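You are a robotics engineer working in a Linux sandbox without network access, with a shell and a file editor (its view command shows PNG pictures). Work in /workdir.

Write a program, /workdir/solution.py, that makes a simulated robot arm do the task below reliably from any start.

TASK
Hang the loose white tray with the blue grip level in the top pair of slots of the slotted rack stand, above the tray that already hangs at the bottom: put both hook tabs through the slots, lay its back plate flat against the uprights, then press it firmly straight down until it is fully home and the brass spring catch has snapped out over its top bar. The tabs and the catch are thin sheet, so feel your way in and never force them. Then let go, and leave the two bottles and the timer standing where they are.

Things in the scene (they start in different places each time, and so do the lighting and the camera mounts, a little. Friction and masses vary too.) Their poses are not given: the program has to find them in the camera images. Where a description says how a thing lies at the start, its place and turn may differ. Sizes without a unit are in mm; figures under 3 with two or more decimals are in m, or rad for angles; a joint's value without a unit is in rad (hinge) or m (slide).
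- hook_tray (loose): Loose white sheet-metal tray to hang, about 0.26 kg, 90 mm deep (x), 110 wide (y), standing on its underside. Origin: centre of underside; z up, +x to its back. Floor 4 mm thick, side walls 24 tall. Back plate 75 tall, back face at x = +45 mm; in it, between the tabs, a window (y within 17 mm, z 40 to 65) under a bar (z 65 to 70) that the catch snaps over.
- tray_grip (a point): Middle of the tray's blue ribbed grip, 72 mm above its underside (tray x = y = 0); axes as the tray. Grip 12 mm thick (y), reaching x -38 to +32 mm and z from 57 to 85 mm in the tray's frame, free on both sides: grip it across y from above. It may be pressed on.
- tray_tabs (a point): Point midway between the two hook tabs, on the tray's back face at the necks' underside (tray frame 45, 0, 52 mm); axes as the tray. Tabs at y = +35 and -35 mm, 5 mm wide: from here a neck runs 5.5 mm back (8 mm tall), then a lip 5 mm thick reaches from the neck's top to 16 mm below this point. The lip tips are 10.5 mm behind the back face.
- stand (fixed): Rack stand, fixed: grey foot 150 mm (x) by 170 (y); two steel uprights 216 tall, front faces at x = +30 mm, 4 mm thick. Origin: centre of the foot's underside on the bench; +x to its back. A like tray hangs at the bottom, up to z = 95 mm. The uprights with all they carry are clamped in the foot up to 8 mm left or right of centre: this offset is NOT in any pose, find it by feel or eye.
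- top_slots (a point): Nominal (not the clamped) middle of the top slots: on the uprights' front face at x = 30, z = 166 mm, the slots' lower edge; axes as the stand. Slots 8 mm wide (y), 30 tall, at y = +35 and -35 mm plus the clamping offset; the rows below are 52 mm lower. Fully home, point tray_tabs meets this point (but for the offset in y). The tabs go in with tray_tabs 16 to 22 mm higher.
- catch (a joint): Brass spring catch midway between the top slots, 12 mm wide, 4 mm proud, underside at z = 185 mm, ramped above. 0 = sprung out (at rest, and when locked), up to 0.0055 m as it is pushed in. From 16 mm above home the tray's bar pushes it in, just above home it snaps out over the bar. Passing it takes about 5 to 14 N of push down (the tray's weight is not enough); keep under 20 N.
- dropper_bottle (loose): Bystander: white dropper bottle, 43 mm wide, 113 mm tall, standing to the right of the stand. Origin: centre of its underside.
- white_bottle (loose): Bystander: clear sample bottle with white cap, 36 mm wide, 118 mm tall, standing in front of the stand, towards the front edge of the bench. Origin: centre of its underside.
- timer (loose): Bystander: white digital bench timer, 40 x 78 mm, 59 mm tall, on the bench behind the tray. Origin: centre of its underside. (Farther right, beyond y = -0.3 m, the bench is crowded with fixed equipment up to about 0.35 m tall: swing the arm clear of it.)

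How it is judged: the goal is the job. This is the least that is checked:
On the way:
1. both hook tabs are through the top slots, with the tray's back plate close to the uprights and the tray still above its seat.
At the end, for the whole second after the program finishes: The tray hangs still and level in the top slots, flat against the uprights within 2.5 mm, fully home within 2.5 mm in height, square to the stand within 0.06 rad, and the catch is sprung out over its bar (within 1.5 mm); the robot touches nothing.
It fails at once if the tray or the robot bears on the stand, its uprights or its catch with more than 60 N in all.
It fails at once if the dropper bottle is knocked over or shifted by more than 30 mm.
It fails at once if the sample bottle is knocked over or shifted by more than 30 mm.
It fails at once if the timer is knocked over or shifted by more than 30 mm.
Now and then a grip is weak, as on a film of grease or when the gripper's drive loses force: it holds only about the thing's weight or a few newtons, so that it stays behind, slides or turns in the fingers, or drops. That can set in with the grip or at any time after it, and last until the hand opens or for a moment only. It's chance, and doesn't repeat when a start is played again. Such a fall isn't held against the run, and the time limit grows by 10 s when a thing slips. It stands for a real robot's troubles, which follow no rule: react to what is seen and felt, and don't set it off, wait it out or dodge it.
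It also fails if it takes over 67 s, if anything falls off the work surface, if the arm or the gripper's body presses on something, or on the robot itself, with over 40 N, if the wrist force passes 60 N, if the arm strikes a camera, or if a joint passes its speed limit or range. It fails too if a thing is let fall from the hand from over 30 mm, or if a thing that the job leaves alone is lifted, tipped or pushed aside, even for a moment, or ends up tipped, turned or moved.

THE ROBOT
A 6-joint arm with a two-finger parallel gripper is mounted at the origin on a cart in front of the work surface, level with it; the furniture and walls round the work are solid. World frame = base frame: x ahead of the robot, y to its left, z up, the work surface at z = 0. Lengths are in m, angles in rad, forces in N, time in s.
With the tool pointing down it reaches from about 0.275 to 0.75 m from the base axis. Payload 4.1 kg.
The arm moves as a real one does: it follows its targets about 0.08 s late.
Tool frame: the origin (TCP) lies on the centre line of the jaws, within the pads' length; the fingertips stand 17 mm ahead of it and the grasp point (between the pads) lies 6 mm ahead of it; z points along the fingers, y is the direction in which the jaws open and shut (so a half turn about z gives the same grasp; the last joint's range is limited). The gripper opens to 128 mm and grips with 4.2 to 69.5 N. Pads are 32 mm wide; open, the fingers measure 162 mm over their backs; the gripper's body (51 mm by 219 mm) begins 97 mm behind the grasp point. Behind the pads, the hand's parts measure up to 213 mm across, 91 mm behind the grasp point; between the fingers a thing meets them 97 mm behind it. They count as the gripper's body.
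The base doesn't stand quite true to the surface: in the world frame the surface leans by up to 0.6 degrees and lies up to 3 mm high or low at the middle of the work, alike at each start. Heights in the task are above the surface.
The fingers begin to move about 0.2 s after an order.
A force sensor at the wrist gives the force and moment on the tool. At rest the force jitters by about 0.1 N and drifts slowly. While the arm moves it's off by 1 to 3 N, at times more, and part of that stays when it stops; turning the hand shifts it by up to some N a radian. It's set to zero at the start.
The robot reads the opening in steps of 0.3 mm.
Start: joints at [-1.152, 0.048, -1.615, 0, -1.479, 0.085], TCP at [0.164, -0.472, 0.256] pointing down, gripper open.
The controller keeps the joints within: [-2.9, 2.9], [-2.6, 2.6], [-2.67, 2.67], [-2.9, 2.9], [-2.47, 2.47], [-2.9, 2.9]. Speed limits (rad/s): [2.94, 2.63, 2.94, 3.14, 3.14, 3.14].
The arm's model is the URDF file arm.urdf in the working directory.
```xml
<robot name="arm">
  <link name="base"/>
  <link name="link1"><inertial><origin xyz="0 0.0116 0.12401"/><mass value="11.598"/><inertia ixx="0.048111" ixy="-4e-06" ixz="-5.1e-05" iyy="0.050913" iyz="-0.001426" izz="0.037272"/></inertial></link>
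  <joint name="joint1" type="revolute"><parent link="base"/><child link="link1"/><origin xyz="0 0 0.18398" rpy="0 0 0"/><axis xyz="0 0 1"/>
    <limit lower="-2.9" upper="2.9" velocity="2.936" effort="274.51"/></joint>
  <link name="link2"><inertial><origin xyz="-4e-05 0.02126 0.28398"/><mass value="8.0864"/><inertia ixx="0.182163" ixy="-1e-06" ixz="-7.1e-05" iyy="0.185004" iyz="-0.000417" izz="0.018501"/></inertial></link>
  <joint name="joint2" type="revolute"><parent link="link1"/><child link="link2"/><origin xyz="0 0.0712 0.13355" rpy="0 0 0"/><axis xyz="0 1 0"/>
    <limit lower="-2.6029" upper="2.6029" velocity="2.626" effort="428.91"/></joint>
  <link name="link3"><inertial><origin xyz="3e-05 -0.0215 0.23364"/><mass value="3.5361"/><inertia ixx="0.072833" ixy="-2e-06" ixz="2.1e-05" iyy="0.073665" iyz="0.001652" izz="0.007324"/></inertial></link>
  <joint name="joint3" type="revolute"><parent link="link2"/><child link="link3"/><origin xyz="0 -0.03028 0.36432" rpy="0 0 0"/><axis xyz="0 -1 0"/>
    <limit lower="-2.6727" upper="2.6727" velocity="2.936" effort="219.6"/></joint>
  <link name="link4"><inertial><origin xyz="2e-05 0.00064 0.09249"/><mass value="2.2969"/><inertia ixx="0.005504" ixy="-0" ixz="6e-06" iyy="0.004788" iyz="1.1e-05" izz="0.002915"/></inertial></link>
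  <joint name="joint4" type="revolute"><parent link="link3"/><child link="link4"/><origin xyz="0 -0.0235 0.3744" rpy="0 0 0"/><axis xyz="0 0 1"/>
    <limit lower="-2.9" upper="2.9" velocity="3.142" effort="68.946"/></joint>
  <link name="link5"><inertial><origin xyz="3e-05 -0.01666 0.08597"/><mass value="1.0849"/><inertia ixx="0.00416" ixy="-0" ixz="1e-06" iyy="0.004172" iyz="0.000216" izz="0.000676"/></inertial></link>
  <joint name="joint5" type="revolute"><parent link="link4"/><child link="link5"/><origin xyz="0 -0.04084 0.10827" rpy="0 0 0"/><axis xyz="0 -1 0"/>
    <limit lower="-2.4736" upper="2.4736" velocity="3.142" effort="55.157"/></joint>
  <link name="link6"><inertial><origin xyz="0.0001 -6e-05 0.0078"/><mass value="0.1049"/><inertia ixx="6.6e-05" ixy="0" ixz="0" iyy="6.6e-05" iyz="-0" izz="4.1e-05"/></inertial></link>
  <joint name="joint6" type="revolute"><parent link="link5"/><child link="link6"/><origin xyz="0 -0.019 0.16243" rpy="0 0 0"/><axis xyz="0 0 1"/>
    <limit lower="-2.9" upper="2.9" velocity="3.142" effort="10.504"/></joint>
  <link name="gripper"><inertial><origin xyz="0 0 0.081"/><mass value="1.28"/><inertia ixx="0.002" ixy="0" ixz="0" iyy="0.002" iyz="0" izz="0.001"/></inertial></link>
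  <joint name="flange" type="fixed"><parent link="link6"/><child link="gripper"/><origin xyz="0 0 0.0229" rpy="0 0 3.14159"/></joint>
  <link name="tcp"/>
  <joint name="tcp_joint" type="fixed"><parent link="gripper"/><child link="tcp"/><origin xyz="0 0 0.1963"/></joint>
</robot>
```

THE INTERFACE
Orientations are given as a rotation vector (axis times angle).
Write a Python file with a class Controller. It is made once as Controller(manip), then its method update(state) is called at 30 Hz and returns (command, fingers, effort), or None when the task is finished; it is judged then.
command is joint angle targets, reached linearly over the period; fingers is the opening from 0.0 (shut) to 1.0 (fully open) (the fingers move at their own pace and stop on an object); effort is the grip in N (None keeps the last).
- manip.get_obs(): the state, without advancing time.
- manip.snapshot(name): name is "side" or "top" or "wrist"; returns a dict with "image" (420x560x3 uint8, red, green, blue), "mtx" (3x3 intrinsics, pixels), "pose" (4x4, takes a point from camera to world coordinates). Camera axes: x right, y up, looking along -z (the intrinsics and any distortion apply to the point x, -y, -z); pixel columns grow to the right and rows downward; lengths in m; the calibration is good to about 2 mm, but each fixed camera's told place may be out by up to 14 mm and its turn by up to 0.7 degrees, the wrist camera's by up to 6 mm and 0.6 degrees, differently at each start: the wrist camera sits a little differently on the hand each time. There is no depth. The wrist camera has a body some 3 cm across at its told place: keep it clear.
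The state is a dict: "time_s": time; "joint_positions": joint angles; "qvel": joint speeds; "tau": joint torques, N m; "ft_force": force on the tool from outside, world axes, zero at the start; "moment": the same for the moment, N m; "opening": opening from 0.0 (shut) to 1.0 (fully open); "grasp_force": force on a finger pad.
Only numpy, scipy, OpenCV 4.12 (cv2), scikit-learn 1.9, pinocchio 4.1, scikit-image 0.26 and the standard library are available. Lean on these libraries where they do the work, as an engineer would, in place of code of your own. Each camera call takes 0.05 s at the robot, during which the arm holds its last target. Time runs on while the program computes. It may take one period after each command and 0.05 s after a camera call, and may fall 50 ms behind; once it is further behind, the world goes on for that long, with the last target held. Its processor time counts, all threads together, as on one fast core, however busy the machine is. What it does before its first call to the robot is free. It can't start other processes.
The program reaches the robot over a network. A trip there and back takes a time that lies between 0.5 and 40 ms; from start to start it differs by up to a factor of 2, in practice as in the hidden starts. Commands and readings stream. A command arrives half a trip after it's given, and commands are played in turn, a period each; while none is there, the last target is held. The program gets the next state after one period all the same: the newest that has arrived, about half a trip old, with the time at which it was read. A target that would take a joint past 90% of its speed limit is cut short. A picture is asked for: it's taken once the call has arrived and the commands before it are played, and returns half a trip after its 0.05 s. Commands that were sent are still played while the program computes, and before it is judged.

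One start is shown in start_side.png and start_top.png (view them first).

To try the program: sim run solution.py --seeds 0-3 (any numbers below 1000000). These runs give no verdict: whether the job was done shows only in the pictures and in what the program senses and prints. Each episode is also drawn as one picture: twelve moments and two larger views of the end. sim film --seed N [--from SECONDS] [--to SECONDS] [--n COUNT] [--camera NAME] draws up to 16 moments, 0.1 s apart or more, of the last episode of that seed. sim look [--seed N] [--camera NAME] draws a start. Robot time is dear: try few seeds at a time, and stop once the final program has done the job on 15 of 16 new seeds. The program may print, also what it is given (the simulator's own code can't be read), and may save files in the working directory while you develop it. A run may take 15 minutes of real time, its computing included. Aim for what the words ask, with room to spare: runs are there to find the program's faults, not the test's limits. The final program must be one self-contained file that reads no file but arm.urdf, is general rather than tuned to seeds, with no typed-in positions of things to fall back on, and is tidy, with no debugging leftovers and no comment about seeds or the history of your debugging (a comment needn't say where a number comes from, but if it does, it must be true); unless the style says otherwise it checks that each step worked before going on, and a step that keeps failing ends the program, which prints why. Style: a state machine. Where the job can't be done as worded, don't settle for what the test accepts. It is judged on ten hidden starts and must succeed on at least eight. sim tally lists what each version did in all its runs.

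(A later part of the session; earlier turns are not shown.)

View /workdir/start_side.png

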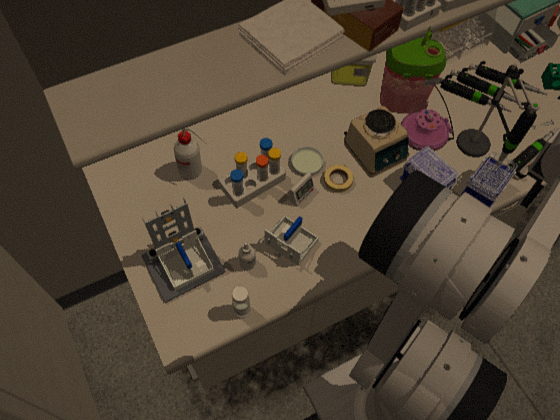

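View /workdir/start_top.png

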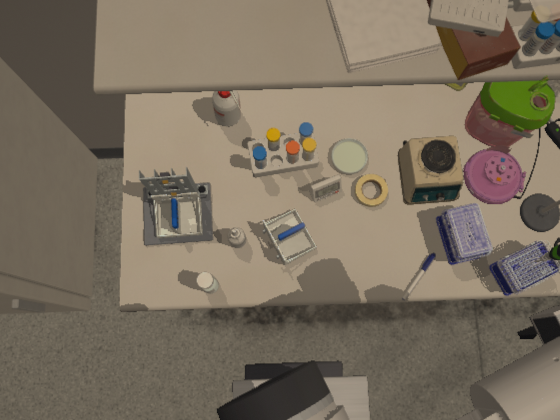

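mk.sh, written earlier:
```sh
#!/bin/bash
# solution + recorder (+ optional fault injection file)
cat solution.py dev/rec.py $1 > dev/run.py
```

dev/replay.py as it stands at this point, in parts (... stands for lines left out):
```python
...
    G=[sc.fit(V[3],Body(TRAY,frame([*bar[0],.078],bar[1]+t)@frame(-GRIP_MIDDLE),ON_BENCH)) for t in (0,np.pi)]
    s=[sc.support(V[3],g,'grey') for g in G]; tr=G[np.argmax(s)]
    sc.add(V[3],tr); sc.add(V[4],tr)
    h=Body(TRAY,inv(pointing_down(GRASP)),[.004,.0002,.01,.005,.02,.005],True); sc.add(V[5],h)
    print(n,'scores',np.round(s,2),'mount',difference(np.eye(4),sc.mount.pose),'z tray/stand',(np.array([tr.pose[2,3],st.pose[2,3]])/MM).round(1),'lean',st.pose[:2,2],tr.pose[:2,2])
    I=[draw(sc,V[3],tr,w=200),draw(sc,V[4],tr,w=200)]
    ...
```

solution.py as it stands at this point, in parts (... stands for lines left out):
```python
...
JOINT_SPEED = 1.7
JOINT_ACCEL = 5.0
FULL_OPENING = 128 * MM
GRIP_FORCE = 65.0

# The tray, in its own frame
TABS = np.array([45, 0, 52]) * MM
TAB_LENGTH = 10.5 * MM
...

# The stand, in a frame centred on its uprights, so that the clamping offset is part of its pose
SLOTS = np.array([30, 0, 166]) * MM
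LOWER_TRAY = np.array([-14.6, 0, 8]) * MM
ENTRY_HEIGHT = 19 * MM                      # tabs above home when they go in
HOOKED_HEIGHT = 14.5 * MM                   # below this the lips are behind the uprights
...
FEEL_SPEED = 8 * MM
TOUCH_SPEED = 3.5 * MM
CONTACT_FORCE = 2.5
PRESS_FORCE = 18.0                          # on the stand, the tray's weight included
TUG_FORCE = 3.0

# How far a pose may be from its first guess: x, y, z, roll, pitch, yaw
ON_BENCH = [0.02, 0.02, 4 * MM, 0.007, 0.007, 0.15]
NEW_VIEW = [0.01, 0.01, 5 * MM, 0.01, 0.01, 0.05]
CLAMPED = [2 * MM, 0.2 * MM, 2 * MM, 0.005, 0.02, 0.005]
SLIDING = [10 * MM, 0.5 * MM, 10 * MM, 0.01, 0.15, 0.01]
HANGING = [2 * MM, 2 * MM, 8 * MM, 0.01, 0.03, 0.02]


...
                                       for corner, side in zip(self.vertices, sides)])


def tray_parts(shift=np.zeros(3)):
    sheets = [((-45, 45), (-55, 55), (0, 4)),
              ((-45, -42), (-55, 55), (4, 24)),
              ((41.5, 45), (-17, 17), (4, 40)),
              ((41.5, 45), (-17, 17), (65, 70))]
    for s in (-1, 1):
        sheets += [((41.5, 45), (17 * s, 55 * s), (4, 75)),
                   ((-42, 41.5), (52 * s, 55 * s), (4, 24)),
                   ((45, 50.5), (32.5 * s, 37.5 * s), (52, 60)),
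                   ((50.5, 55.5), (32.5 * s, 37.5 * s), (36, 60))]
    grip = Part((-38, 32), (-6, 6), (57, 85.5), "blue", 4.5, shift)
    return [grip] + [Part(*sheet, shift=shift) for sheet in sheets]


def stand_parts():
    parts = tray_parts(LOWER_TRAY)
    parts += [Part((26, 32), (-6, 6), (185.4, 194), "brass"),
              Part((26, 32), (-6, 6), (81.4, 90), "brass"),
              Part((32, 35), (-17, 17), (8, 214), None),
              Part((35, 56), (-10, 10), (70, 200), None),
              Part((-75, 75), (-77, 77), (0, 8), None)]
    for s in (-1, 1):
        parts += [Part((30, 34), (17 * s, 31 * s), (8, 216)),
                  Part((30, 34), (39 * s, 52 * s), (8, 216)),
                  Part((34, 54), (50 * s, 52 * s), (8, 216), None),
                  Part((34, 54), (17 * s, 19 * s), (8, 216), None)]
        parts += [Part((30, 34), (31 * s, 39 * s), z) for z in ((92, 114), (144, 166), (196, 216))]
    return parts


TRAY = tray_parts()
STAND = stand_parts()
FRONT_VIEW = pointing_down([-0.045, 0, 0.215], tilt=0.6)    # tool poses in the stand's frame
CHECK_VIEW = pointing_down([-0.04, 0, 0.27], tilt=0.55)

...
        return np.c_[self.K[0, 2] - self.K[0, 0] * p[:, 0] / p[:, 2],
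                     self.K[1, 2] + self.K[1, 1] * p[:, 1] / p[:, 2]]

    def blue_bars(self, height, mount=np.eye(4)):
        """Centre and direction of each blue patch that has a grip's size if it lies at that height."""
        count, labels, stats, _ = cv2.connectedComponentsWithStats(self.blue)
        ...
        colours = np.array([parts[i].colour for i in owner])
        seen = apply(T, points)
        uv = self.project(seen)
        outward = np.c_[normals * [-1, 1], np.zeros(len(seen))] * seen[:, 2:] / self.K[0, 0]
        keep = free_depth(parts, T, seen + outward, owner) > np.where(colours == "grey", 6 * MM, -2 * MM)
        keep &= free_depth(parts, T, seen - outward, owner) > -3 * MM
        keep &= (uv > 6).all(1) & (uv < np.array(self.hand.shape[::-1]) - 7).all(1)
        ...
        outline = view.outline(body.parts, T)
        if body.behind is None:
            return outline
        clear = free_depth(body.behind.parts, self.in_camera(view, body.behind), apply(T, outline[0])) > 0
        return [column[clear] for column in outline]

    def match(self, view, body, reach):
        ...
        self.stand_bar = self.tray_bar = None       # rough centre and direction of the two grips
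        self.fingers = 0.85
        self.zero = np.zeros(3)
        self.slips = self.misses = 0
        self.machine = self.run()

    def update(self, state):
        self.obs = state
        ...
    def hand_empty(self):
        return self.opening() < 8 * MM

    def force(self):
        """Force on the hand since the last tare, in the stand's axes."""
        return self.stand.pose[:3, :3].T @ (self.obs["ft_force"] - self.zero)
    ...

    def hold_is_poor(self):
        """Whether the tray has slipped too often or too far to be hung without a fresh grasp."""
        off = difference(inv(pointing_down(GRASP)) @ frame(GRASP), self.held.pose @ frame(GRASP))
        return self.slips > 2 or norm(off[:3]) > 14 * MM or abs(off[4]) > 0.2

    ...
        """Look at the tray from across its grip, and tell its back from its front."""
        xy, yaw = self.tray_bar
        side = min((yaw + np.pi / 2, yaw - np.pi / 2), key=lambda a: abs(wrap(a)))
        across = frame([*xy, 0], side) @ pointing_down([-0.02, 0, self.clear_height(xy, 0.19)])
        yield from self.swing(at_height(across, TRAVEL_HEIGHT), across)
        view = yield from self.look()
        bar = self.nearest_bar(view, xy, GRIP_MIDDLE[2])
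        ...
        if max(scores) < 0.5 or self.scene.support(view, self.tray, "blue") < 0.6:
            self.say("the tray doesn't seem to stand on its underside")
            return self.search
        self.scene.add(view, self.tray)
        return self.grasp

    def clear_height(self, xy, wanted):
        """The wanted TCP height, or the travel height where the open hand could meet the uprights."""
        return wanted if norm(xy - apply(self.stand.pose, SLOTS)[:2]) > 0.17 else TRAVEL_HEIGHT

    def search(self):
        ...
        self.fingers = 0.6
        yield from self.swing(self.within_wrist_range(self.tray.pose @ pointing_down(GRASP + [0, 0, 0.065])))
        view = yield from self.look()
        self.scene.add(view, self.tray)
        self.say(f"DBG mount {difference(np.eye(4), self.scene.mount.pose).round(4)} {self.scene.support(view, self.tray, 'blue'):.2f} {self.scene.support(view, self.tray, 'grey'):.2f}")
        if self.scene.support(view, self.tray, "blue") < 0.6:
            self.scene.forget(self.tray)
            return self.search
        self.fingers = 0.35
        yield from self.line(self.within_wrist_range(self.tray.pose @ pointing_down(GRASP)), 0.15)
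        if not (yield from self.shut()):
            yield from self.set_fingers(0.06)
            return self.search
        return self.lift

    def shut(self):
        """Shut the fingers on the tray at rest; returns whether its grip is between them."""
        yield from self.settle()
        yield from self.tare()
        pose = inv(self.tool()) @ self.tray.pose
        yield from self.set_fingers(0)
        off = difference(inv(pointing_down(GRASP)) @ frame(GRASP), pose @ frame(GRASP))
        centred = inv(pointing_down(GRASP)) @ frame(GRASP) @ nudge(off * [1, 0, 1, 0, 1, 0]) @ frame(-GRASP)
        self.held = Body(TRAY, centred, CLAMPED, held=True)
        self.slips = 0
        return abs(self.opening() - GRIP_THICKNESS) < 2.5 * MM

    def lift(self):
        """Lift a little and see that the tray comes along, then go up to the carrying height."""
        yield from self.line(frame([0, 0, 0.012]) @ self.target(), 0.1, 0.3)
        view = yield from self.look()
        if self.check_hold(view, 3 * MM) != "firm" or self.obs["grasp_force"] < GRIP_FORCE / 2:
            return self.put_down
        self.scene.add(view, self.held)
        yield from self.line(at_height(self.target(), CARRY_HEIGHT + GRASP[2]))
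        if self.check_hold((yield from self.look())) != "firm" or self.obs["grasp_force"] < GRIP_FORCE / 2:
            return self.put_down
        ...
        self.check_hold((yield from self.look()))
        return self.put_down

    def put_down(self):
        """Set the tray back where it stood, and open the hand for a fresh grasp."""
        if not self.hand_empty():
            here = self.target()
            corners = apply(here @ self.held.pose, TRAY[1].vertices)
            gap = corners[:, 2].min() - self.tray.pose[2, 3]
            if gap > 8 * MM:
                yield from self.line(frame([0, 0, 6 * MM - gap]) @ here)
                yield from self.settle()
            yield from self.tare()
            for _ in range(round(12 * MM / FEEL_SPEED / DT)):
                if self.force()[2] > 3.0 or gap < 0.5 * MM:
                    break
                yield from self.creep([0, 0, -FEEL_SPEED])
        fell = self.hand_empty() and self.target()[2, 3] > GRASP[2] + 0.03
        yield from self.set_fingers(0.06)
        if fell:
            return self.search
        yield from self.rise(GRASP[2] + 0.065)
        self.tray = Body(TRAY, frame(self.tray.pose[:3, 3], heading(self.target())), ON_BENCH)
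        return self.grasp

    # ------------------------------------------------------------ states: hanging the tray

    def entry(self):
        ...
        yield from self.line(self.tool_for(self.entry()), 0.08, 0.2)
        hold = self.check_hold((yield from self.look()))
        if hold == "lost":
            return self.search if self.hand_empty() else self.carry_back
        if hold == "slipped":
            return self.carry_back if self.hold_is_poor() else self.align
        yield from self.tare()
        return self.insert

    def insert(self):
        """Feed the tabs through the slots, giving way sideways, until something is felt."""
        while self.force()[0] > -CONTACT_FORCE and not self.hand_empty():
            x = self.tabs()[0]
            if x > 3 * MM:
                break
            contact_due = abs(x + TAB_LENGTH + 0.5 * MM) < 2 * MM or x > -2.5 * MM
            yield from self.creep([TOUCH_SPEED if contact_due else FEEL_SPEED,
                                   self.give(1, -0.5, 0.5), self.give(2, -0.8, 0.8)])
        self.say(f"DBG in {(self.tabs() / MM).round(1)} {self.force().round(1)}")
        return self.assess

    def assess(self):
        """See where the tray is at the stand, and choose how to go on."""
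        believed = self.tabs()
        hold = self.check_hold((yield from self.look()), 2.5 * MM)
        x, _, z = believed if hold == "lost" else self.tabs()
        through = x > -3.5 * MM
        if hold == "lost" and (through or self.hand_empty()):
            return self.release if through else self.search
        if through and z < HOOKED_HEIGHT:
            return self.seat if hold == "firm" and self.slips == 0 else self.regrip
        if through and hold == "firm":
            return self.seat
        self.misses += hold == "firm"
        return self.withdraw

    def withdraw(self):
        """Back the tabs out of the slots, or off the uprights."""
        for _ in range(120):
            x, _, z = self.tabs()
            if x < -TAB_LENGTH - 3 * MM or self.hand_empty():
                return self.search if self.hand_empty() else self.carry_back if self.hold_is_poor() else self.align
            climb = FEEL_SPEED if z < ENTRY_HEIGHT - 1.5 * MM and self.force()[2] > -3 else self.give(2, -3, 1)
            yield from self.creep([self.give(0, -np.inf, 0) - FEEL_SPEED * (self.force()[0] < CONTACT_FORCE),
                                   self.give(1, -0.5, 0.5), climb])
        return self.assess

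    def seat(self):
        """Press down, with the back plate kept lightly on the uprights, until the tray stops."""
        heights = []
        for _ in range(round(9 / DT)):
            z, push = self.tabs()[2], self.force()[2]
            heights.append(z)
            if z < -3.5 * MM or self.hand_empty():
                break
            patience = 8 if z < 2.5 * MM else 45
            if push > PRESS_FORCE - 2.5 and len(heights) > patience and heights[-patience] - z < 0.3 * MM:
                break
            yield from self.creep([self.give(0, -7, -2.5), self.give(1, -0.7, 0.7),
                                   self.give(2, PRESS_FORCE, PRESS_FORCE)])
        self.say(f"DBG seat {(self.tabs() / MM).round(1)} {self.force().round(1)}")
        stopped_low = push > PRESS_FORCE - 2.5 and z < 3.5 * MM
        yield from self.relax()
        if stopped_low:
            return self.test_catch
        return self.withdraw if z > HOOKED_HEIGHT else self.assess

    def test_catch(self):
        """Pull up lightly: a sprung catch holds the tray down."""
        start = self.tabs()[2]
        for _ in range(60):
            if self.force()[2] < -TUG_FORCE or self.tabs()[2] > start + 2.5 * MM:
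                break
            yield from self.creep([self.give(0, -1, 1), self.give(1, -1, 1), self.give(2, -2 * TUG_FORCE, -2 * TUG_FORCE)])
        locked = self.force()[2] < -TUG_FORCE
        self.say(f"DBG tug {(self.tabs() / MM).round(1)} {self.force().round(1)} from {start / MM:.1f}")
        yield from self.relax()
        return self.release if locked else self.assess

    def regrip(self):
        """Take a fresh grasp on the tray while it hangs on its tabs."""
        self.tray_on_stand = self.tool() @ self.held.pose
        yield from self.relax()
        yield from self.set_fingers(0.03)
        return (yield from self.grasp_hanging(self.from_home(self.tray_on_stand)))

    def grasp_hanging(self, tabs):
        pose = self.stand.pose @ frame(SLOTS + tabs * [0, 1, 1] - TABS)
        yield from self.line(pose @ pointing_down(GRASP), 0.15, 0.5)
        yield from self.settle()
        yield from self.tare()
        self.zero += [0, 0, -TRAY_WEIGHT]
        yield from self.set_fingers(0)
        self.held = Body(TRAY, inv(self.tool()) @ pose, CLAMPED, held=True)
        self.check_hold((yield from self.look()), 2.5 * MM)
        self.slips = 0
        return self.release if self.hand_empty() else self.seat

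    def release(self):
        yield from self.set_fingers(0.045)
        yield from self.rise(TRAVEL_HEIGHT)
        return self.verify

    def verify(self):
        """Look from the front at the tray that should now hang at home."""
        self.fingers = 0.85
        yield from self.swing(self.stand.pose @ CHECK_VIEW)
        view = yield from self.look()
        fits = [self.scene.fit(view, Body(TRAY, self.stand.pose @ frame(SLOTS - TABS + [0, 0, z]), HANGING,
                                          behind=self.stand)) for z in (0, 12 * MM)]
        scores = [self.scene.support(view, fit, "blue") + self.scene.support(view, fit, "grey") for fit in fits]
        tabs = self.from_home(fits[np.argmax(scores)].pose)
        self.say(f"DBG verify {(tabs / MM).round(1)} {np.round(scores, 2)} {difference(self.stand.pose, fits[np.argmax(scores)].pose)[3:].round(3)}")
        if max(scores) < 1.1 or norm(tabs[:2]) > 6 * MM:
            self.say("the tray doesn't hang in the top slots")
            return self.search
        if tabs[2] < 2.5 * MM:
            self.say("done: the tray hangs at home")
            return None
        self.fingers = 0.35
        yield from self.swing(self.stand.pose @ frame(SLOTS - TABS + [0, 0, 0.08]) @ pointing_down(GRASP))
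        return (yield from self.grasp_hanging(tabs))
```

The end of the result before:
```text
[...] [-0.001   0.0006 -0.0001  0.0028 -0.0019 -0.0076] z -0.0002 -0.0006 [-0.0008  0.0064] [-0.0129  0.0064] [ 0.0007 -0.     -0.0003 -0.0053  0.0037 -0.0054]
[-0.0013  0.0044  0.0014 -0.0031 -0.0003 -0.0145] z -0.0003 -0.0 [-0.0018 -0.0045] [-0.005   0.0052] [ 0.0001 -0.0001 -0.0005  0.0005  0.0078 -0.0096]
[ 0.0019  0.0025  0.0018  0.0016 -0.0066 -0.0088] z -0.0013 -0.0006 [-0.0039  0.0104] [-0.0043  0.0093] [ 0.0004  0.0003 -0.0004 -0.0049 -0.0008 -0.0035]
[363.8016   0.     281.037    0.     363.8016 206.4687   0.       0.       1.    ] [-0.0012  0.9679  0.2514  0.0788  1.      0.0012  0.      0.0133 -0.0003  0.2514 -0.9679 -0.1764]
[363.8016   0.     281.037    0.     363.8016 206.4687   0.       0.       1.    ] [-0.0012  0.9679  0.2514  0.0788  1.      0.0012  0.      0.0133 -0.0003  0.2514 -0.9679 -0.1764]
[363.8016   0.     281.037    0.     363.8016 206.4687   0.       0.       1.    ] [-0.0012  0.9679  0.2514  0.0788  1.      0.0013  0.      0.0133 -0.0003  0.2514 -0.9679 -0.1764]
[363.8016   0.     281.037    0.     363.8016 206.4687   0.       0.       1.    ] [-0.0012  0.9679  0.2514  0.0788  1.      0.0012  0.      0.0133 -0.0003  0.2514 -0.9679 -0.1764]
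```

```bash
cd /workdir; python - <<'E'
s=open('solution.py').read()
a=s.index('def tray_parts'); b=s.index('TRAY = tray_parts()')
s=s[:a]+'''def tray_parts(shift=np.zeros(3)):
    """The grip first, then the floor, the walls, the back plate and the tabs."""
    sheets = [((-44.2, 45), (-55, 55), (0, 4)),
              ((-44.2, -42), (-55, 55), (4, 22.5)),
              ((41.5, 45), (-17, 17), (4, 40)),
              ((41.5, 45), (-17, 17), (65, 70))]
    for s in (-1, 1):
        sheets += [((41.5, 45), (17 * s, 55 * s), (4, 74.7)),
                   ((-42, 41.5), (52.8 * s, 55 * s), (4, 22.5)),
                   ((45, 50.5), (32.5 * s, 37.5 * s), (52, 60)),
                   ((50.5, 55.5), (32.5 * s, 37.5 * s), (36, 60))]
    grip = Part((-38, 32), (-6, 6), (56.3, 86), "blue", 4.5, shift)
    return [grip] + [Part(*sheet, shift=shift) for sheet in sheets]


def stand_parts():
    """The lower tray, the two catches, the plate and housing between the uprights, the foot, the uprights."""
    parts = tray_parts(LOWER_TRAY)
    parts += [Part((26, 32), (-6, 6), (186, 193), "brass"),
              Part((26, 32), (-6, 6), (80.8, 89.2), "brass"),
              Part((32, 35), (-17, 17), (8, 214), None),
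              Part((35, 56), (-10, 10), (70, 200), None),
              Part((-75, 75), (-77, 77), (0, 8), None)]
    for s in (-1, 1):
        parts += [Part((30, 34), (17 * s, 31 * s), (8, 216)),
                  Part((30, 34), (39 * s, 51.6 * s), (8, 216)),
                  Part((34, 54), (49.6 * s, 51.6 * s), (8, 216), None),
                  Part((34, 54), (17 * s, 19 * s), (8, 216), None)]
        parts += [Part((30, 34), (31 * s, 39 * s), z) for z in ((92, 114), (144, 166), (196, 216))]
    return parts


'''+s[b:]
s=s.replace("LOWER_TRAY = np.array([-14.6, 0, 8]) * MM","LOWER_TRAY = np.array([-14.9, 0, 9.2]) * MM")
s=s.replace("CLAMPED = [2 * MM, 0.2 * MM, 2 * MM, 0.005, 0.02, 0.005]","CLAMPED = [1 * MM, 0.2 * MM, 1 * MM, 0.005, 0.01, 0.008]")
open('solution.py','w').write(s)
s=open('dev/replay.py').read()
s=s.replace("h=Body(TRAY,inv(pointing_down(GRASP)),[.004,.0002,.01,.005,.02,.005],True); sc.add(V[5],h)","""L=[l for l in d['log'] if l['fingers']==0][0]; T=arm.pose(L['joint_positions'])
    g=inv(pointing_down(GRASP))@frame(GRASP); hp=g@nudge(difference(g,inv(T)@tr.pose@frame(GRASP))*[1,0,1,0,1,0])@frame(-GRASP)
    h=Body(TRAY,hp,CLAMPED,True); sc.add(V[5],h)""")
s=s.replace("        if i==8:","""        if os.environ.get('MS') and i in (5,8):
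            for dz in (-12,-8,-4,0,4,8,12):
                c=sc.fit(V[i],Body(TRAY,h.pose@frame([dz*.28*MM,0,dz*MM]),SLIDING,True,st)); P,uv,N,C=sc.outline(V[i],c); o=np.abs(V[i].edge_offsets(uv,N,C,2)); lat=(np.abs(N[:,0])>.5)&(C=='grey')
                print('        ',dz,((apply(inv(h.pose)@c.pose,TABS)-TABS)/MM).round(1),difference(h.pose,c.pose)[4].round(3),[round(sc.support(V[i],c,k),2) for k in ('blue','grey')],round((o[lat]<1).mean(),2),round(np.nan_to_num(np.exp(-o**2)).mean(),3))
        if i==8:""")
open('dev/replay.py','w').write(s)
E
MS=1 OMP_NUM_THREADS=1 python dev/replay.py 220332024 220331974 220331979 220038676
```

```text
220332024 scores [0.47 0.86] mount [-0.0026 -0.0007 -0.0047  0.0081 -0.0035 -0.011 ] z tray/stand [-0.3 -2.8] lean [-0.0093  0.0007] [ 0.0021 -0.0033]
   13.9 [ -11.9 -319.7  -98.2] [ -11.9 -319.7  -98.1] 0.001 [1.0, 0.89]
         -12 [-1.8  0.5 -7. ] -0.008 [1.0, 0.78] 0.5 0.704
         -8 [-1.8  0.5 -7.1] -0.008 [1.0, 0.78] 0.51 0.705
         -4 [-0.3  0.  -1.1] -0.002 [1.0, 0.85] 0.7 0.775
         0 [0. 0. 0.] 0.001 [1.0, 0.89] 0.81 0.829
         4 [0.  0.  0.1] 0.001 [1.0, 0.88] 0.8 0.824
         8 [ 0.  -0.   0.2] 0.001 [1.0, 0.88] 0.81 0.832
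         12 [0.2 0.  0.4] -0.006 [1.0, 0.88] 0.82 0.784
   15.4 [ -12.9 -320.    35.8] [ -12.9 -320.    36.1] 0.0 [1.0, 0.9]
   19.8 [-13.6  -0.8  29.5] [-13.6  -0.7  30.1] -0.0 [1.0, 0.89]
   20.6 [-11.4  -0.4  28.4] [-11.2  -0.3  29.1] -0.002 [1.0, 0.87]
         -12 [-2.6  0.6 -8.7] 0.009 [1.0, 0.65] 0.53 0.629
         -8 [-1.5  0.2 -5.2] -0.017 [1.0, 0.71] 0.49 0.627
         -4 [-0.8  0.1 -2.2] -0.012 [1.0, 0.59] 0.42 0.57
         0 [0.1 0.1 0.7] -0.002 [1.0, 0.87] 0.77 0.771
         4 [0.1 0.1 0.6] -0.002 [1.0, 0.88] 0.78 0.773
         8 [ 0.2 -0.   1.1] 0.001 [1.0, 0.86] 0.78 0.782
         12 [ 0.3 -0.1  1.5] 0.002 [1.0, 0.84] 0.74 0.775
   21.5 [-13.8   1.9  29. ] [-13.8   1.9  29.6] 0.001 [1.0, 0.9]
220331974 scores [0.64 0.2 ] mount [-0.001   0.0011 -0.0023  0.0002 -0.0021 -0.0078] z tray/stand [ 0.6 -0.6] lean [0.0006 0.0018] [-0.0136  0.0054]
   13.1 [ -80.1 -381.5 -100.2] [ -80.1 -381.5 -100.2] -0.002 [1.0, 0.82]
         -12 [-1.7  0.3 -6.5] -0.005 [1.0, 0.58] 0.43 0.572
         -8 [-0.3  0.1 -1.4] -0.005 [1.0, 0.78] 0.71 0.733
         -4 [-0.2  0.1 -1.1] -0.004 [1.0, 0.8] 0.74 0.736
         0 [ 0.  0. -0.] -0.002 [1.0, 0.82] 0.8 0.758
         4 [ 0.1 -0.   0.2] -0.001 [1.0, 0.83] 0.8 0.763
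         8 [ 0.1 -0.   0.3] -0.001 [1.0, 0.83] 0.81 0.762
         12 [ 0.1 -0.   0.4] -0.001 [1.0, 0.83] 0.8 0.766
   14.7 [ -82.7 -381.    25.3] [ -82.6 -381.1   25.6] -0.001 [1.0, 0.8]
   17.3 [-15.    0.   20.7] [-14.9   0.   21.4] -0.003 [1.0, 0.8]
   21.3 [ 3.6  0.1 20. ] [ 0.6  0.  20.7] -0.037 [1.0, 0.69]
         -12 [-6.1  0.6 -9.3] -0.018 [1.0, 0.73] 0.63 0.721
         -8 [-6.   0.6 -9. ] -0.019 [1.0, 0.7] 0.58 0.711
         -4 [-3.3  0.  -0.4] -0.037 [1.0, 0.71] 0.65 0.657
         0 [-3.  -0.   0.7] -0.037 [1.0, 0.69] 0.71 0.671
         4 [-2.9 -0.1  1.1] -0.036 [1.0, 0.7] 0.71 0.67
         8 [-2.9 -0.1  1.2] -0.037 [1.0, 0.72] 0.69 0.683
         12 [-2.8 -0.1  1.3] -0.037 [1.0, 0.69] 0.69 0.671
   24.2 [-12.7  -0.3  20.5] [-15.9  -0.3  20.7] -0.033 [1.0, 0.66]
   verify [-2.2  0.2 -1.3] [ 0.0004 -0.0164 -0.0039]
220331979 scores [0.42 0.79] mount [-0.0016  0.0038 -0.0011 -0.0018 -0.0017 -0.014 ] z tray/stand [ 1.  -0.8] lean [-0.0042 -0.0051] [-0.0039  0.0024]
   13.1 [ -41.2 -258.2  -98.7] [ -41.2 -258.2  -98.6] 0.001 [1.0, 0.72]
         -12 [-2.   0.3 -7.7] -0.018 [1.0, 0.56] 0.49 0.532
         -8 [-0.4  0.  -1.8] -0.004 [1.0, 0.69] 0.71 0.62
         -4 [ 0.1 -0.   0.1] -0.007 [1.0, 0.74] 0.86 0.659
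         0 [ 0.  -0.   0.1] 0.001 [1.0, 0.72] 0.89 0.681
         4 [ 0.  -0.   0.2] 0.001 [1.0, 0.73] 0.89 0.686
         8 [ 0.  -0.   0.1] 0.001 [1.0, 0.72] 0.87 0.684
         12 [ 0.  -0.   0.1] 0.001 [1.0, 0.72] 0.88 0.682
   14.7 [ -43.2 -258.4   27.4] [ -43.2 -258.2   27.8] -0.008 [1.0, 0.76]
   18.4 [-15.3  -0.4  19.1] [-15.5  -0.4  18.7] 0.0 [1.0, 0.75]
   21.6 [-0.  -0.  19.7] [ 0.3  0.  20. ] -0.039 [1.0, 0.62]
         -12 [-2.5  0.5 -9. ] -0.014 [0.91, 0.72] 0.72 0.712
         -8 [-2.4  0.5 -8.9] -0.014 [0.94, 0.71] 0.72 0.704
         -4 [-1.1  0.1 -4.5] -0.029 [1.0, 0.64] 0.54 0.644
         0 [0.3 0.  0.2] -0.039 [1.0, 0.62] 0.54 0.642
         4 [ 0.7 -0.1  1.3] -0.04 [1.0, 0.64] 0.6 0.639
         8 [ 0.5 -0.1  1.5] -0.016 [1.0, 0.69] 0.61 0.641
         12 [ 1.5 -0.2  4.8] -0.025 [1.0, 0.62] 0.52 0.595
   verify [-1.6  1.  -4.8] [ 0.0171 -0.0055  0.0023]
220038676 scores [0.96 0.55] mount [ 0.0024  0.0029 -0.0005 -0.0006 -0.0049 -0.0094] z tray/stand [ 0.6 -1.7] lean [-0.0013  0.0063] [-0.0049  0.0088]
   13.0 [-109.9 -405.2  -99.4] [-109.9 -404.9 -100.4] -0.006 [1.0, 0.81]
         -12 [-0.4 -0.1 -1.3] -0.007 [1.0, 0.78] 0.72 0.764
         -8 [-0.4 -0.  -1.4] -0.007 [1.0, 0.78] 0.69 0.759
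         -4 [-0.4 -0.1 -1.3] -0.008 [1.0, 0.78] 0.7 0.763
         0 [-0.3 -0.  -1. ] -0.006 [1.0, 0.81] 0.73 0.76
         4 [-0.1 -0.  -0. ] -0.005 [1.0, 0.85] 0.84 0.771
         8 [-0.1 -0.   0.1] -0.006 [1.0, 0.83] 0.82 0.763
         12 [-0.1 -0.   0.2] -0.004 [1.0, 0.84] 0.81 0.775
   16.6 [-16.3   2.5  20.2] [-16.2   2.5  20.4] -0.002 [1.0, 0.86]
   23.8 [-0.4  2.2 19.2] [-0.2  2.  19.8] -0.004 [1.0, 0.74]
   29.8 [-0.2  2.2  0.3] [0.1 1.9 1.1] -0.012 [1.0, 0.75]
         -12 [-1.4  0.1 -4.9] 0.005 [0.98, 0.38] 0.31 0.589
         -8 [-0.2 -0.1 -0.8] -0.008 [1.0, 0.65] 0.64 0.731
         -4 [ 0.3 -0.3  1. ] -0.014 [1.0, 0.76] 0.79 0.767
         0 [ 0.2 -0.2  0.9] -0.012 [1.0, 0.75] 0.78 0.771
         4 [ 0.7 -0.3  2.3] -0.041 [1.0, 0.63] 0.66 0.677
         8 [ 0.9 -0.4  3.2] -0.043 [1.0, 0.63] 0.68 0.669
         12 [ 1.5 -0.5  5.1] -0.054 [1.0, 0.58] 0.55 0.694
   33.1 [ 0.5  3.3 -0.3] [-1.   1.8  2.2] -0.059 [1.0, 0.66]
```

```bash
cd /workdir; python - <<'E'
s=open('solution.py').read()
def rep(a,b):
    global s
    assert s.count(a)==1,(s.count(a),a)
    s=s.replace(a,b)
rep('''        clear = free_depth(body.behind.parts, self.in_camera(view, body.behind), apply(T, outline[0])) > 0
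''','''        seen, front = apply(T, outline[0]), self.in_camera(view, body.behind)
        margin = 4 * view.one_pixel(seen, outline[2])
        clear = np.all([free_depth(body.behind.parts, front, seen + k * margin) > 0 for k in (-1, 0, 1)], axis=0)
''')
rep('''        outward = np.c_[normals * [-1, 1], np.zeros(len(seen))] * seen[:, 2:] / self.K[0, 0]
''','''        outward = self.one_pixel(seen, normals)
''')
rep('''    def blue_bars(''','''    def one_pixel(self, p, directions):
        """The shifts that move points p one pixel along these image directions."""
        return np.c_[directions * [-1, 1], np.zeros(len(p))] * p[:, 2:] / self.K[0, 0]

    def blue_bars(''')
rep("PRESS_FORCE = 18.0                          # on the stand, the tray's weight included","CATCH_FORCE = 18.5                          # most that the tray bears on the stand, its weight included\nSEAT_FORCE = 15.0")
rep("        self.slips = self.misses = 0\n","        self.slips = self.misses = 0\n        self.pressed = self.locked = False\n")
rep('''    def force(self):''','''    def grip_weak(self):
        return self.obs["grasp_force"] < 0.85 * GRIP_FORCE

    def force(self):''')
s=s.replace('self.obs["grasp_force"] < GRIP_FORCE / 2','self.grip_weak()')
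rep('''        self.scene.add(view, self.tray)
        return self.grasp

    def clear_height(self, xy, wanted):
        """The wanted TCP height, or the travel height where the open hand could meet the uprights."""
        return wanted if norm(xy - apply(self.stand.pose, SLOTS)[:2]) > 0.17 else TRAVEL_HEIGHT
''','''        self.scene.add(view, self.tray)
        x, y, _ = apply(inv(self.stand.pose) @ self.tray.pose, HAND_EXTENT).T
        if ((np.abs(x - 0.04) < 0.04) & (np.abs(y) < 0.08)).any():
            raise Failure("the tray stands too close to the uprights to be grasped")
        return self.grasp
''')
rep('''        across = frame([*xy, 0], side) @ pointing_down([-0.02, 0, self.clear_height(xy, 0.19)])
''','''        near_stand = norm(xy - apply(self.stand.pose, SLOTS)[:2]) < 0.18
        across = frame([*xy, 0], side) @ pointing_down([-0.02, 0, TRAVEL_HEIGHT if near_stand else 0.19])
''')
rep('''GRIP_FORCE = 65.0
''','''GRIP_FORCE = 65.0
HAND_EXTENT = np.array([[0, -110, 0], [0, -55, 0], [0, 55, 0], [0, 110, 0], [90, 0, 0]]) * MM  # body and camera
''')
a=s.index('    def put_down(self):'); b=s.index('    # ------------------------------------------------------------ states: hanging')
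s=s[:a]+'''    def put_down(self):
        """Set the tray back where it stood, and open the hand for a fresh grasp."""
        bench = self.tray.pose[2, 3]

        def gap():
            return apply(self.target() @ self.held.pose, TRAY[1].vertices)[:, 2].min() - bench

        if gap() > 0.03 and not self.hand_empty():
            yield from self.line(frame([0, 0, 0.025 - gap()]) @ self.target())
            yield from self.settle()
        yield from self.tare()
        while gap() > -2 * MM and self.force()[2] < CONTACT_FORCE and not self.hand_empty():
            yield from self.creep([0, 0, -FEEL_SPEED * (3 if gap() > 6 * MM else 1)])
        fell = gap() > 0.02
        yield from self.set_fingers(0.06)
        if fell:
            return self.search
        tray = self.target() @ self.held.pose
        self.tray = Body(TRAY, frame([*tray[:2, 3], bench], heading(tray)), ON_BENCH)
        yield from self.rise(GRASP[2] + 0.065)
        return self.grasp

'''+s[b:]
a=s.index('    def insert(self):')
s=s[:a]+'''    def insert(self):
        """Feed the tabs through the slots, giving way sideways, until something is felt."""
        self.pressed = False
        while self.force()[0] > -CONTACT_FORCE and self.tabs()[0] < 2.5 * MM and not self.hand_empty():
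            x = self.tabs()[0]
            contact_due = abs(x + TAB_LENGTH + MM) < 2.5 * MM or x > -2.5 * MM
            yield from self.creep([TOUCH_SPEED if contact_due else FEEL_SPEED,
                                   self.give(1, -0.5, 0.5), self.give(2, -0.8, 0.8)])
        self.say(f"DBG in {(self.tabs() / MM).round(1)} {self.force().round(1)}")
        return self.assess

    def assess(self):
        """See where the tray is at the stand, and choose how to go on."""
        hold = self.check_hold((yield from self.look()), 3 * MM)
        x, _, z = self.tabs()
        through = x > -3.5 * MM
        self.say(f"DBG assess {(self.tabs() / MM).round(1)}")
        if self.hand_empty():
            return self.release
        if through and self.pressed and z < ENTRY_HEIGHT - MM:
            return self.regrip
        if through and (z < HOOKED_HEIGHT or not self.pressed):
            return self.seat
        self.misses += hold == "firm"
        return self.withdraw

    def withdraw(self):
        """Back the tabs out of the slots, or off the uprights."""
        for _ in range(round(4 / DT)):
            x, _, z = self.tabs()
            if self.hand_empty():
                return self.release
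            if x < -TAB_LENGTH - 3 * MM:
                return self.carry_back if self.hold_is_poor() else self.align
            too_low = z < ENTRY_HEIGHT - 1.5 * MM
            yield from self.creep([self.give(0, 4, 4) if self.force()[0] > 1 else -FEEL_SPEED,
                                   self.give(1, -0.5, 0.5),
                                   self.give(2, -4, -4) if too_low else self.give(2, -0.8, 0.8)])
        return self.assess

    def seat(self):
        """Press down, with the back plate kept lightly on the uprights, until the tray stops."""
        self.pressed = True
        heights, home = [], False
        for _ in range(round(9 / DT)):
            x, _, z = self.tabs()
            heights.append(z)
            low = z < 3.5 * MM
            goal, patience = (SEAT_FORCE, 8) if low else (CATCH_FORCE, 45)
            if self.force()[2] > goal - 2 and len(heights) > patience and heights[-patience] - z < 0.3 * MM:
                home = low
                break
            if z < (4 if self.grip_weak() else -4) * MM or self.hand_empty():
                break
            yield from self.creep([self.give(0, -7, -2.5 if x < 2.5 * MM else 0), self.give(1, -0.7, 0.7),
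                                   self.give(2, goal, goal)])
        self.say(f"DBG seat {(self.tabs() / MM).round(1)} {self.force().round(1)}")
        jammed = z > HOOKED_HEIGHT and not self.hand_empty()
        yield from self.relax()
        if jammed:
            self.misses += 1
            return self.withdraw
        return self.test_catch if home else self.assess

    def test_catch(self):
        """Pull up lightly: a sprung catch holds the tray down."""
        yield from self.wait(0.15)
        top = self.tabs()[2] + 2.5 * MM
        for _ in range(round(2 / DT)):
            self.locked = self.force()[2] < -TUG_FORCE
            if self.locked or self.tabs()[2] > top:
                break
            yield from self.creep([self.give(0, -1, 1), self.give(1, -1, 1), self.give(2, -5, -5)])
        self.say(f"DBG tug {(self.tabs() / MM).round(1)} {self.force().round(1)} from {top / MM - 2.5:.1f}")
        yield from self.relax()
        return self.release if self.locked else self.assess

    def regrip(self):
        """Take a fresh grasp on the tray while it hangs on its tabs."""
        tabs = self.tabs()
        yield from self.set_fingers(0.03)
        return (yield from self.grasp_hanging(tabs))

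    def grasp_hanging(self, tabs):
        """Grasp the tray that hangs with its tabs this far from home; returns the next state."""
        pose = self.stand.pose @ frame(SLOTS - TABS + np.clip(tabs, [0, -MM, 0], [0, MM, HOOKED_HEIGHT]))
        yield from self.line(pose @ pointing_down(GRASP), 0.15, 0.5)
        gripped = yield from self.shut(pose)
        self.zero[2] -= TRAY_WEIGHT     # the tare was taken without the tray
        if not gripped or self.check_hold((yield from self.look()), 3 * MM) == "lost":
            return self.release
        return self.seat

    def release(self):
        yield from self.set_fingers(0.045)
        yield from self.rise(TRAVEL_HEIGHT)
        return self.verify

    def verify(self):
        """Look from the front at the tray that should now hang in the top slots."""
        self.fingers = 0.85
        yield from self.swing(self.stand.pose @ CHECK_VIEW)
        view = yield from self.look()
        fits = [self.scene.fit(view, Body(TRAY, self.stand.pose @ frame(SLOTS - TABS + [0, 0, z]), HANGING,
                                          behind=self.stand)) for z in (2 * MM, HOOKED_HEIGHT)]
        scores = [self.scene.support(view, fit, "blue") + self.scene.support(view, fit, "grey") for fit in fits]
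        tabs = self.from_home(fits[np.argmax(scores)].pose)
        self.say(f"DBG verify {(tabs / MM).round(1)} {np.round(scores, 2)} {difference(self.stand.pose, fits[np.argmax(scores)].pose)[3:].round(3)}")
        if max(scores) < 1.1 or norm(tabs[:2]) > 6 * MM or tabs[2] < -12 * MM:
            self.say("the tray doesn't hang in the top slots")
            return self.search
        if self.locked and tabs[2] < 4 * MM:
            self.say("done: the tray hangs at home and the catch holds it")
            return None
        self.fingers = 0.35
        yield from self.swing(self.stand.pose @ frame(SLOTS - TABS + [0, 0, 0.08]) @ pointing_down(GRASP))
        return (yield from self.grasp_hanging(tabs))
'''
rep("if not (yield from self.shut()):","if not (yield from self.shut(self.tray.pose)):")
rep('''    def shut(self):
        """Shut the fingers on the tray at rest; returns whether its grip is between them."""
        yield from self.settle()
        yield from self.tare()
        pose = inv(self.tool()) @ self.tray.pose
        yield from self.set_fingers(0)
        off = difference(inv(pointing_down(GRASP)) @ frame(GRASP), pose @ frame(GRASP))
        centred = inv(pointing_down(GRASP)) @ frame(GRASP) @ nudge(off * [1, 0, 1, 0, 1, 0]) @ frame(-GRASP)
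        self.held = Body(TRAY, centred, CLAMPED, held=True)
        self.slips = 0
''','''    def shut(self, tray):
        """Shut the fingers on the tray at this pose; returns whether its grip is between them."""
        yield from self.settle()
        yield from self.tare()
        off = off_grasp(inv(self.tool()) @ tray) * [1, 0, 1, 0, 1, 0]   # the pads centre it and square it
        yield from self.set_fingers(0)
        self.held = Body(TRAY, pointing_down([0, 0, 0]) @ nudge(off) @ frame(-GRASP), CLAMPED, held=True)
        self.slips, self.locked = 0, False
''')
rep("off = difference(inv(pointing_down(GRASP)) @ frame(GRASP), self.held.pose @ frame(GRASP))","off = off_grasp(self.held.pose)")
rep('''def ease(''','''def off_grasp(held):
    """How far a tray with this pose in the tool frame is from the planned grasp, in its own axes."""
    return difference(pointing_down([0, 0, 0]), held @ frame(GRASP))


def ease(''')
rep("HANGING = [2 * MM, 2 * MM, 8 * MM, 0.01, 0.03, 0.02]","HANGING = [1 * MM, 2 * MM, 6 * MM, 0.003, 0.02, 0.01]")
rep("return self.search if self.hand_empty() else self.carry_back\n        if hold","return self.search if self.hand_empty() else self.carry_back\n        if hold")
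open('solution.py','w').write(s)
E
dev/mk.sh; sim run dev/run.py --seeds 3-9 > /tmp/r.txt; grep -v "DBG hold" /tmp/r.txt | grep -E "seed|DBG|peaks|giving|slipped|log|Err|put_down|withdraw|regrip|search|line"
```

```text
seed 3: ran (30.36 s, 0.9 s of it while the program computed)
  peaks (forces smoothed over 0.04 s; joint_speed as a share of its limit): {'wrist_N': 16.57, 'joint_speed': 0.71}
      6.8 s  DBG stand [0.9, 1.0, 0.83, 0.83, 1.0, 0.87]
      9.1 s  DBG tray scores [0.41 0.8 ] blue 1.00
     10.7 s  DBG mount [-0.0009  0.0007 -0.0032 -0.0018 -0.0025 -0.0113] 1.00 0.69
     21.8 s  DBG in [-0.1 -0.1 18.9] [-3.   0.3  0.7]
     21.9 s  DBG assess [-0.1 -0.3 18.7]
     24.7 s  DBG seat [ 0.1 -0.1 -0.1] [-9.8 -0.9 15.8]
     25.6 s  DBG tug [-1.  -0.2  1.1] [ 2.1  0.  -6. ] from 0.3
     28.9 s  DBG verify [-1.9  0.3 -1.7] [1.41 1.44] [ 0.001 -0.017  0.002]
    log a4db00
seed 4: ran (55.29 s, 1.68 s of it while the program computed)
  peaks (forces smoothed over 0.04 s; joint_speed as a share of its limit): {'wrist_N': 14.67, 'joint_speed': 0.7}
      6.7 s  DBG stand [0.98, 0.77, 0.88, 0.71, 1.0, 0.85]
      8.9 s  DBG tray scores [0.81 0.51] blue 1.00
     10.7 s  DBG mount [-0.0011 -0.0028  0.0047  0.0021 -0.0035 -0.0138] 1.00 0.79
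     21.3 s  DBG in [-0.5 -0.1 19. ] [-2.9  0.4  0.7]
     21.4 s  the tray has slipped by 6 mm and 0.01 rad
     21.4 s  DBG assess [-2.   0.1 12.7]
     24.3 s  DBG seat [-1.9  0.3 -4.2] [-3.3  0.4  0.7]
     24.8 s  the tray has slipped by 23 mm and 0.06 rad
     24.8 s  DBG assess [ -7.8   1.5 -26.4]
     24.8 s  withdraw
     29.0 s  DBG assess [ -8.6   1.4 -25.7]
     29.0 s  withdraw
     33.2 s  DBG assess [ -8.6   1.7 -25.7]
     33.2 s  withdraw
     37.4 s  DBG assess [ -8.6   1.9 -25.7]
     37.4 s  withdraw
     41.5 s  DBG assess [ -8.5   1.8 -25.8]
     41.5 s  withdraw
     45.7 s  DBG assess [ -8.5   2.1 -25.7]
     45.7 s  withdraw
     49.9 s  DBG assess [ -8.5   1.7 -25.7]
     49.9 s  withdraw
     54.0 s  giving up: step 'assess' keeps failing
    log 4c6651
seed 5: ran (61.38 s, 4.65 s of it while the program computed)
  peaks (forces smoothed over 0.04 s; joint_speed as a share of its limit): {'wrist_N': 20.45, 'joint_speed': 0.7}
      6.7 s  DBG stand [0.9, 1.0, 0.82, 0.78, 1.0, 0.84]
      9.2 s  DBG tray scores [0.8  0.52] blue 0.99
     11.0 s  DBG mount [-0.0013 -0.0044  0.0011 -0.0028  0.0025 -0.0045] 0.87 0.84
     21.5 s  DBG in [-0.3 -0.  19. ] [-2.5 -0.   0.5]
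     21.6 s  the tray has slipped by 12 mm and 0.14 rad
     21.6 s  DBG assess [-4.1  0.1  7.9]
     21.6 s  withdraw
     24.6 s  the tray has slipped by 3 mm and 0.04 rad
     26.0 s  the tray has slipped by 27 mm and 0.03 rad
     29.5 s  the tray has slipped by 9 mm and 0.12 rad
     29.5 s  put_down
     35.0 s  DBG mount [-0.0013 -0.0043  0.0011 -0.0031  0.0025 -0.0044] 0.61 0.26
     37.8 s  the tray has slipped by 18 mm and 0.01 rad
     37.8 s  put_down
     41.1 s  DBG mount [-0.0013 -0.004   0.0012 -0.0042  0.0023 -0.0043] 0.87 0.86
     52.2 s  DBG in [-0.3 -0.  18.9] [-2.7  0.2  0.6]
     52.3 s  DBG assess [-0.2 -0.1 18.7]
     55.6 s  DBG seat [-0.   0.2 -0.3] [-8.5 -0.6 14.7]
     56.5 s  DBG tug [-1.1 -0.3  0.9] [ 1.5  0.1 -5.2] from 0.0
     59.8 s  DBG verify [-0.7  1.  -9.6] [1.63 1.63] [ 0.008 -0.001 -0.002]
    log 3c2c22
seed 6: ran (31.14 s, 0.88 s of it while the program computed)
  peaks (forces smoothed over 0.04 s; joint_speed as a share of its limit): {'wrist_N': 16.31, 'joint_speed': 0.71}
      6.8 s  DBG stand [0.89, 0.91, 0.89, 0.79, 1.0, 0.89]
      9.4 s  DBG tray scores [0.57 0.89] blue 1.00
     11.1 s  DBG mount [-0.0031 -0.0003 -0.0043  0.0057 -0.0044 -0.0116] 0.97 0.83
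     22.6 s  DBG in [-0.7 -0.  19. ] [-2.8  0.1  0.2]
     22.7 s  DBG assess [-0.7 -0.  18.8]
     25.4 s  DBG seat [-0.7  0.2  0.8] [-9.  -0.4 14.6]
     26.3 s  DBG tug [-1.8 -0.2  2.1] [ 3.3 -0.  -5.6] from 1.3
     29.6 s  DBG verify [-1.5  0.6 -5.9] [1.63 1.59] [ 0.006 -0.005 -0.004]
    log d5002b
seed 7: ran (67.59 s, 1.57 s of it while the program computed)
  peaks (forces smoothed over 0.04 s; joint_speed as a share of its limit): {'wrist_N': 20.33, 'joint_speed': 0.71}
      6.6 s  DBG stand [0.94, 1.0, 0.87, 0.91, 1.0, 0.83]
      8.6 s  DBG tray scores [0.84 0.54] blue 1.00
     10.3 s  DBG mount [ 0.0015  0.0003 -0.0009  0.002   0.0024 -0.0132] 0.97 0.69
     14.5 s  put_down
     15.4 s  search
     18.9 s  DBG tray scores [0.85 0.59] blue 1.00
     20.7 s  DBG mount [ 0.0026  0.0006 -0.0011  0.0014  0.0062 -0.0141] 0.97 0.79
     31.5 s  DBG in [-0.1 -0.2 19. ] [-2.7  0.2  0.4]
     31.6 s  the tray has slipped by 4 mm and 0.04 rad
     31.6 s  DBG assess [ 1.  -0.4 22.2]
     35.7 s  DBG seat [ 1.2 -0.   3.9] [-7.1  0.3 18.3]
     36.8 s  DBG assess [ 0.1 -0.3  5.1]
     36.8 s  regrip
     40.1 s  DBG seat [-0.3 -0.3  4.8] [-4.6 -1.2 19.2]
     40.8 s  DBG assess [-0.2 -0.4  5.2]
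     40.8 s  regrip
     44.1 s  DBG seat [-0.3 -0.4  5.2] [-4.3 -1.2 18.5]
     44.8 s  DBG assess [-0.2 -1.1  5.8]
     44.8 s  regrip
     48.1 s  DBG seat [-0.4 -1.   5.7] [-5.3 -1.1 18.4]
     49.0 s  DBG assess [-0.4 -1.1  6.1]
     49.0 s  regrip
     52.2 s  DBG seat [-0.2 -1.   6. ] [-4.5 -1.2 18.3]
     53.4 s  DBG assess [-0.2 -1.1  6.5]
     53.4 s  regrip
     56.6 s  DBG seat [-0.  -1.   6.6] [-4.  -1.1 18.5]
     57.7 s  DBG assess [ 0.1 -1.1  7.2]
     57.7 s  regrip
     60.9 s  DBG seat [-0.2 -1.   7.1] [-4.5 -1.2 18.4]
     62.0 s  DBG assess [-0.1 -1.1  7.7]
     62.0 s  regrip
    log 59e8e6
     65.3 s  DBG seat [-0.2 -1.   7.8] [-4.  -1.1 18.3]
     66.3 s  giving up: step 'assess' keeps failing
    log 59e8e6
seed 8: ran (29.32 s, 0.87 s of it while the program computed)
  peaks (forces smoothed over 0.04 s; joint_speed as a share of its limit): {'wrist_N': 18.68, 'joint_speed': 0.71}
      6.7 s  DBG stand [0.94, 0.96, 0.84, 1.0, 1.0, 0.81]
      8.7 s  DBG tray scores [0.8  0.55] blue 0.99
     10.5 s  DBG mount [ 0.0031  0.0021 -0.0009 -0.001   0.0084  0.0008] 1.00 0.82
     20.6 s  DBG in [-0.3 -0.1 18.9] [-2.7  0.1  0.5]
     20.7 s  DBG assess [-0.3 -0.2 18.7]
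     23.5 s  DBG seat [-0.1 -0.1 -0. ] [-10.3  -0.1  17. ]
     24.4 s  DBG tug [-1.3 -0.   1.2] [ 1.9 -0.2 -5.1] from 0.5
     27.8 s  DBG verify [-1.9  0.6 -0.5] [1.71 1.72] [ 0.002 -0.032  0.002]
    log 9ced5d
seed 9: ran (59.28 s, 7.32 s of it while the program computed)
  peaks (forces smoothed over 0.04 s; joint_speed as a share of its limit): {'wrist_N': 5.94, 'joint_speed': 0.7}
      6.9 s  DBG stand [1.0, 0.81, 0.87, 0.84, 1.0, 0.88]
      8.9 s  DBG tray scores [0.91 0.56] blue 0.98
     10.7 s  DBG mount [-0.0002  0.0039 -0.0017 -0.0059  0.0013 -0.0046] 0.83 0.47
     13.4 s  the tray has slipped by 23 mm and 0.11 rad
     13.4 s  put_down
     16.1 s  DBG mount [ 0.0001  0.005  -0.0012 -0.0105  0.0027 -0.0048] 0.86 0.48
     18.9 s  the tray has slipped by 7 mm and 0.01 rad
     18.9 s  put_down
     22.5 s  DBG mount [-0.0006  0.0059 -0.0009 -0.0142  0.0003 -0.0041] 0.88 0.54
     25.3 s  the tray has slipped by 13 mm and 0.19 rad
     25.3 s  put_down
     28.2 s  DBG mount [-0.0014  0.0059 -0.0009 -0.0144 -0.0025 -0.0035] 0.95 0.33
     31.1 s  the tray has slipped by 12 mm and 0.13 rad
     31.1 s  put_down
     34.1 s  DBG mount [-0.0014  0.0059 -0.0009 -0.0147 -0.0027 -0.0035] 0.88 0.33
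     37.1 s  the tray has slipped by 5 mm and 0.04 rad
     37.1 s  put_down
     40.7 s  DBG mount [-0.002   0.0068 -0.0007 -0.018  -0.0045 -0.003 ] 0.83 0.62
     43.7 s  the tray has slipped by 15 mm and 0.22 rad
     43.7 s  put_down
     46.4 s  DBG mount [-0.0023  0.0071 -0.0007 -0.0191 -0.0057 -0.0027] 0.87 0.37
     49.5 s  the tray has slipped by 9 mm and 0.18 rad
     49.5 s  put_down
     52.7 s  DBG mount [-0.0019  0.0081 -0.0006 -0.0223 -0.004  -0.0031] 0.91 0.55
     56.0 s  the tray has slipped by 15 mm and 0.17 rad
     56.0 s  put_down
     58.0 s  giving up: step 'grasp' keeps failing
    log 80bb01
seed 3 drawn, picture: /workdir/pics/film_14_3.png
seed 4 drawn, picture: /workdir/pics/film_14_4.png
seed 5 drawn, picture: /workdir/pics/film_14_5.png
seed 6 drawn, picture: /workdir/pics/film_14_6.png
seed 7 drawn, picture: /workdir/pics/film_14_7.png
seed 8 drawn, picture: /workdir/pics/film_14_8.png
seed 9 drawn, picture: /workdir/pics/film_14_9.png
```

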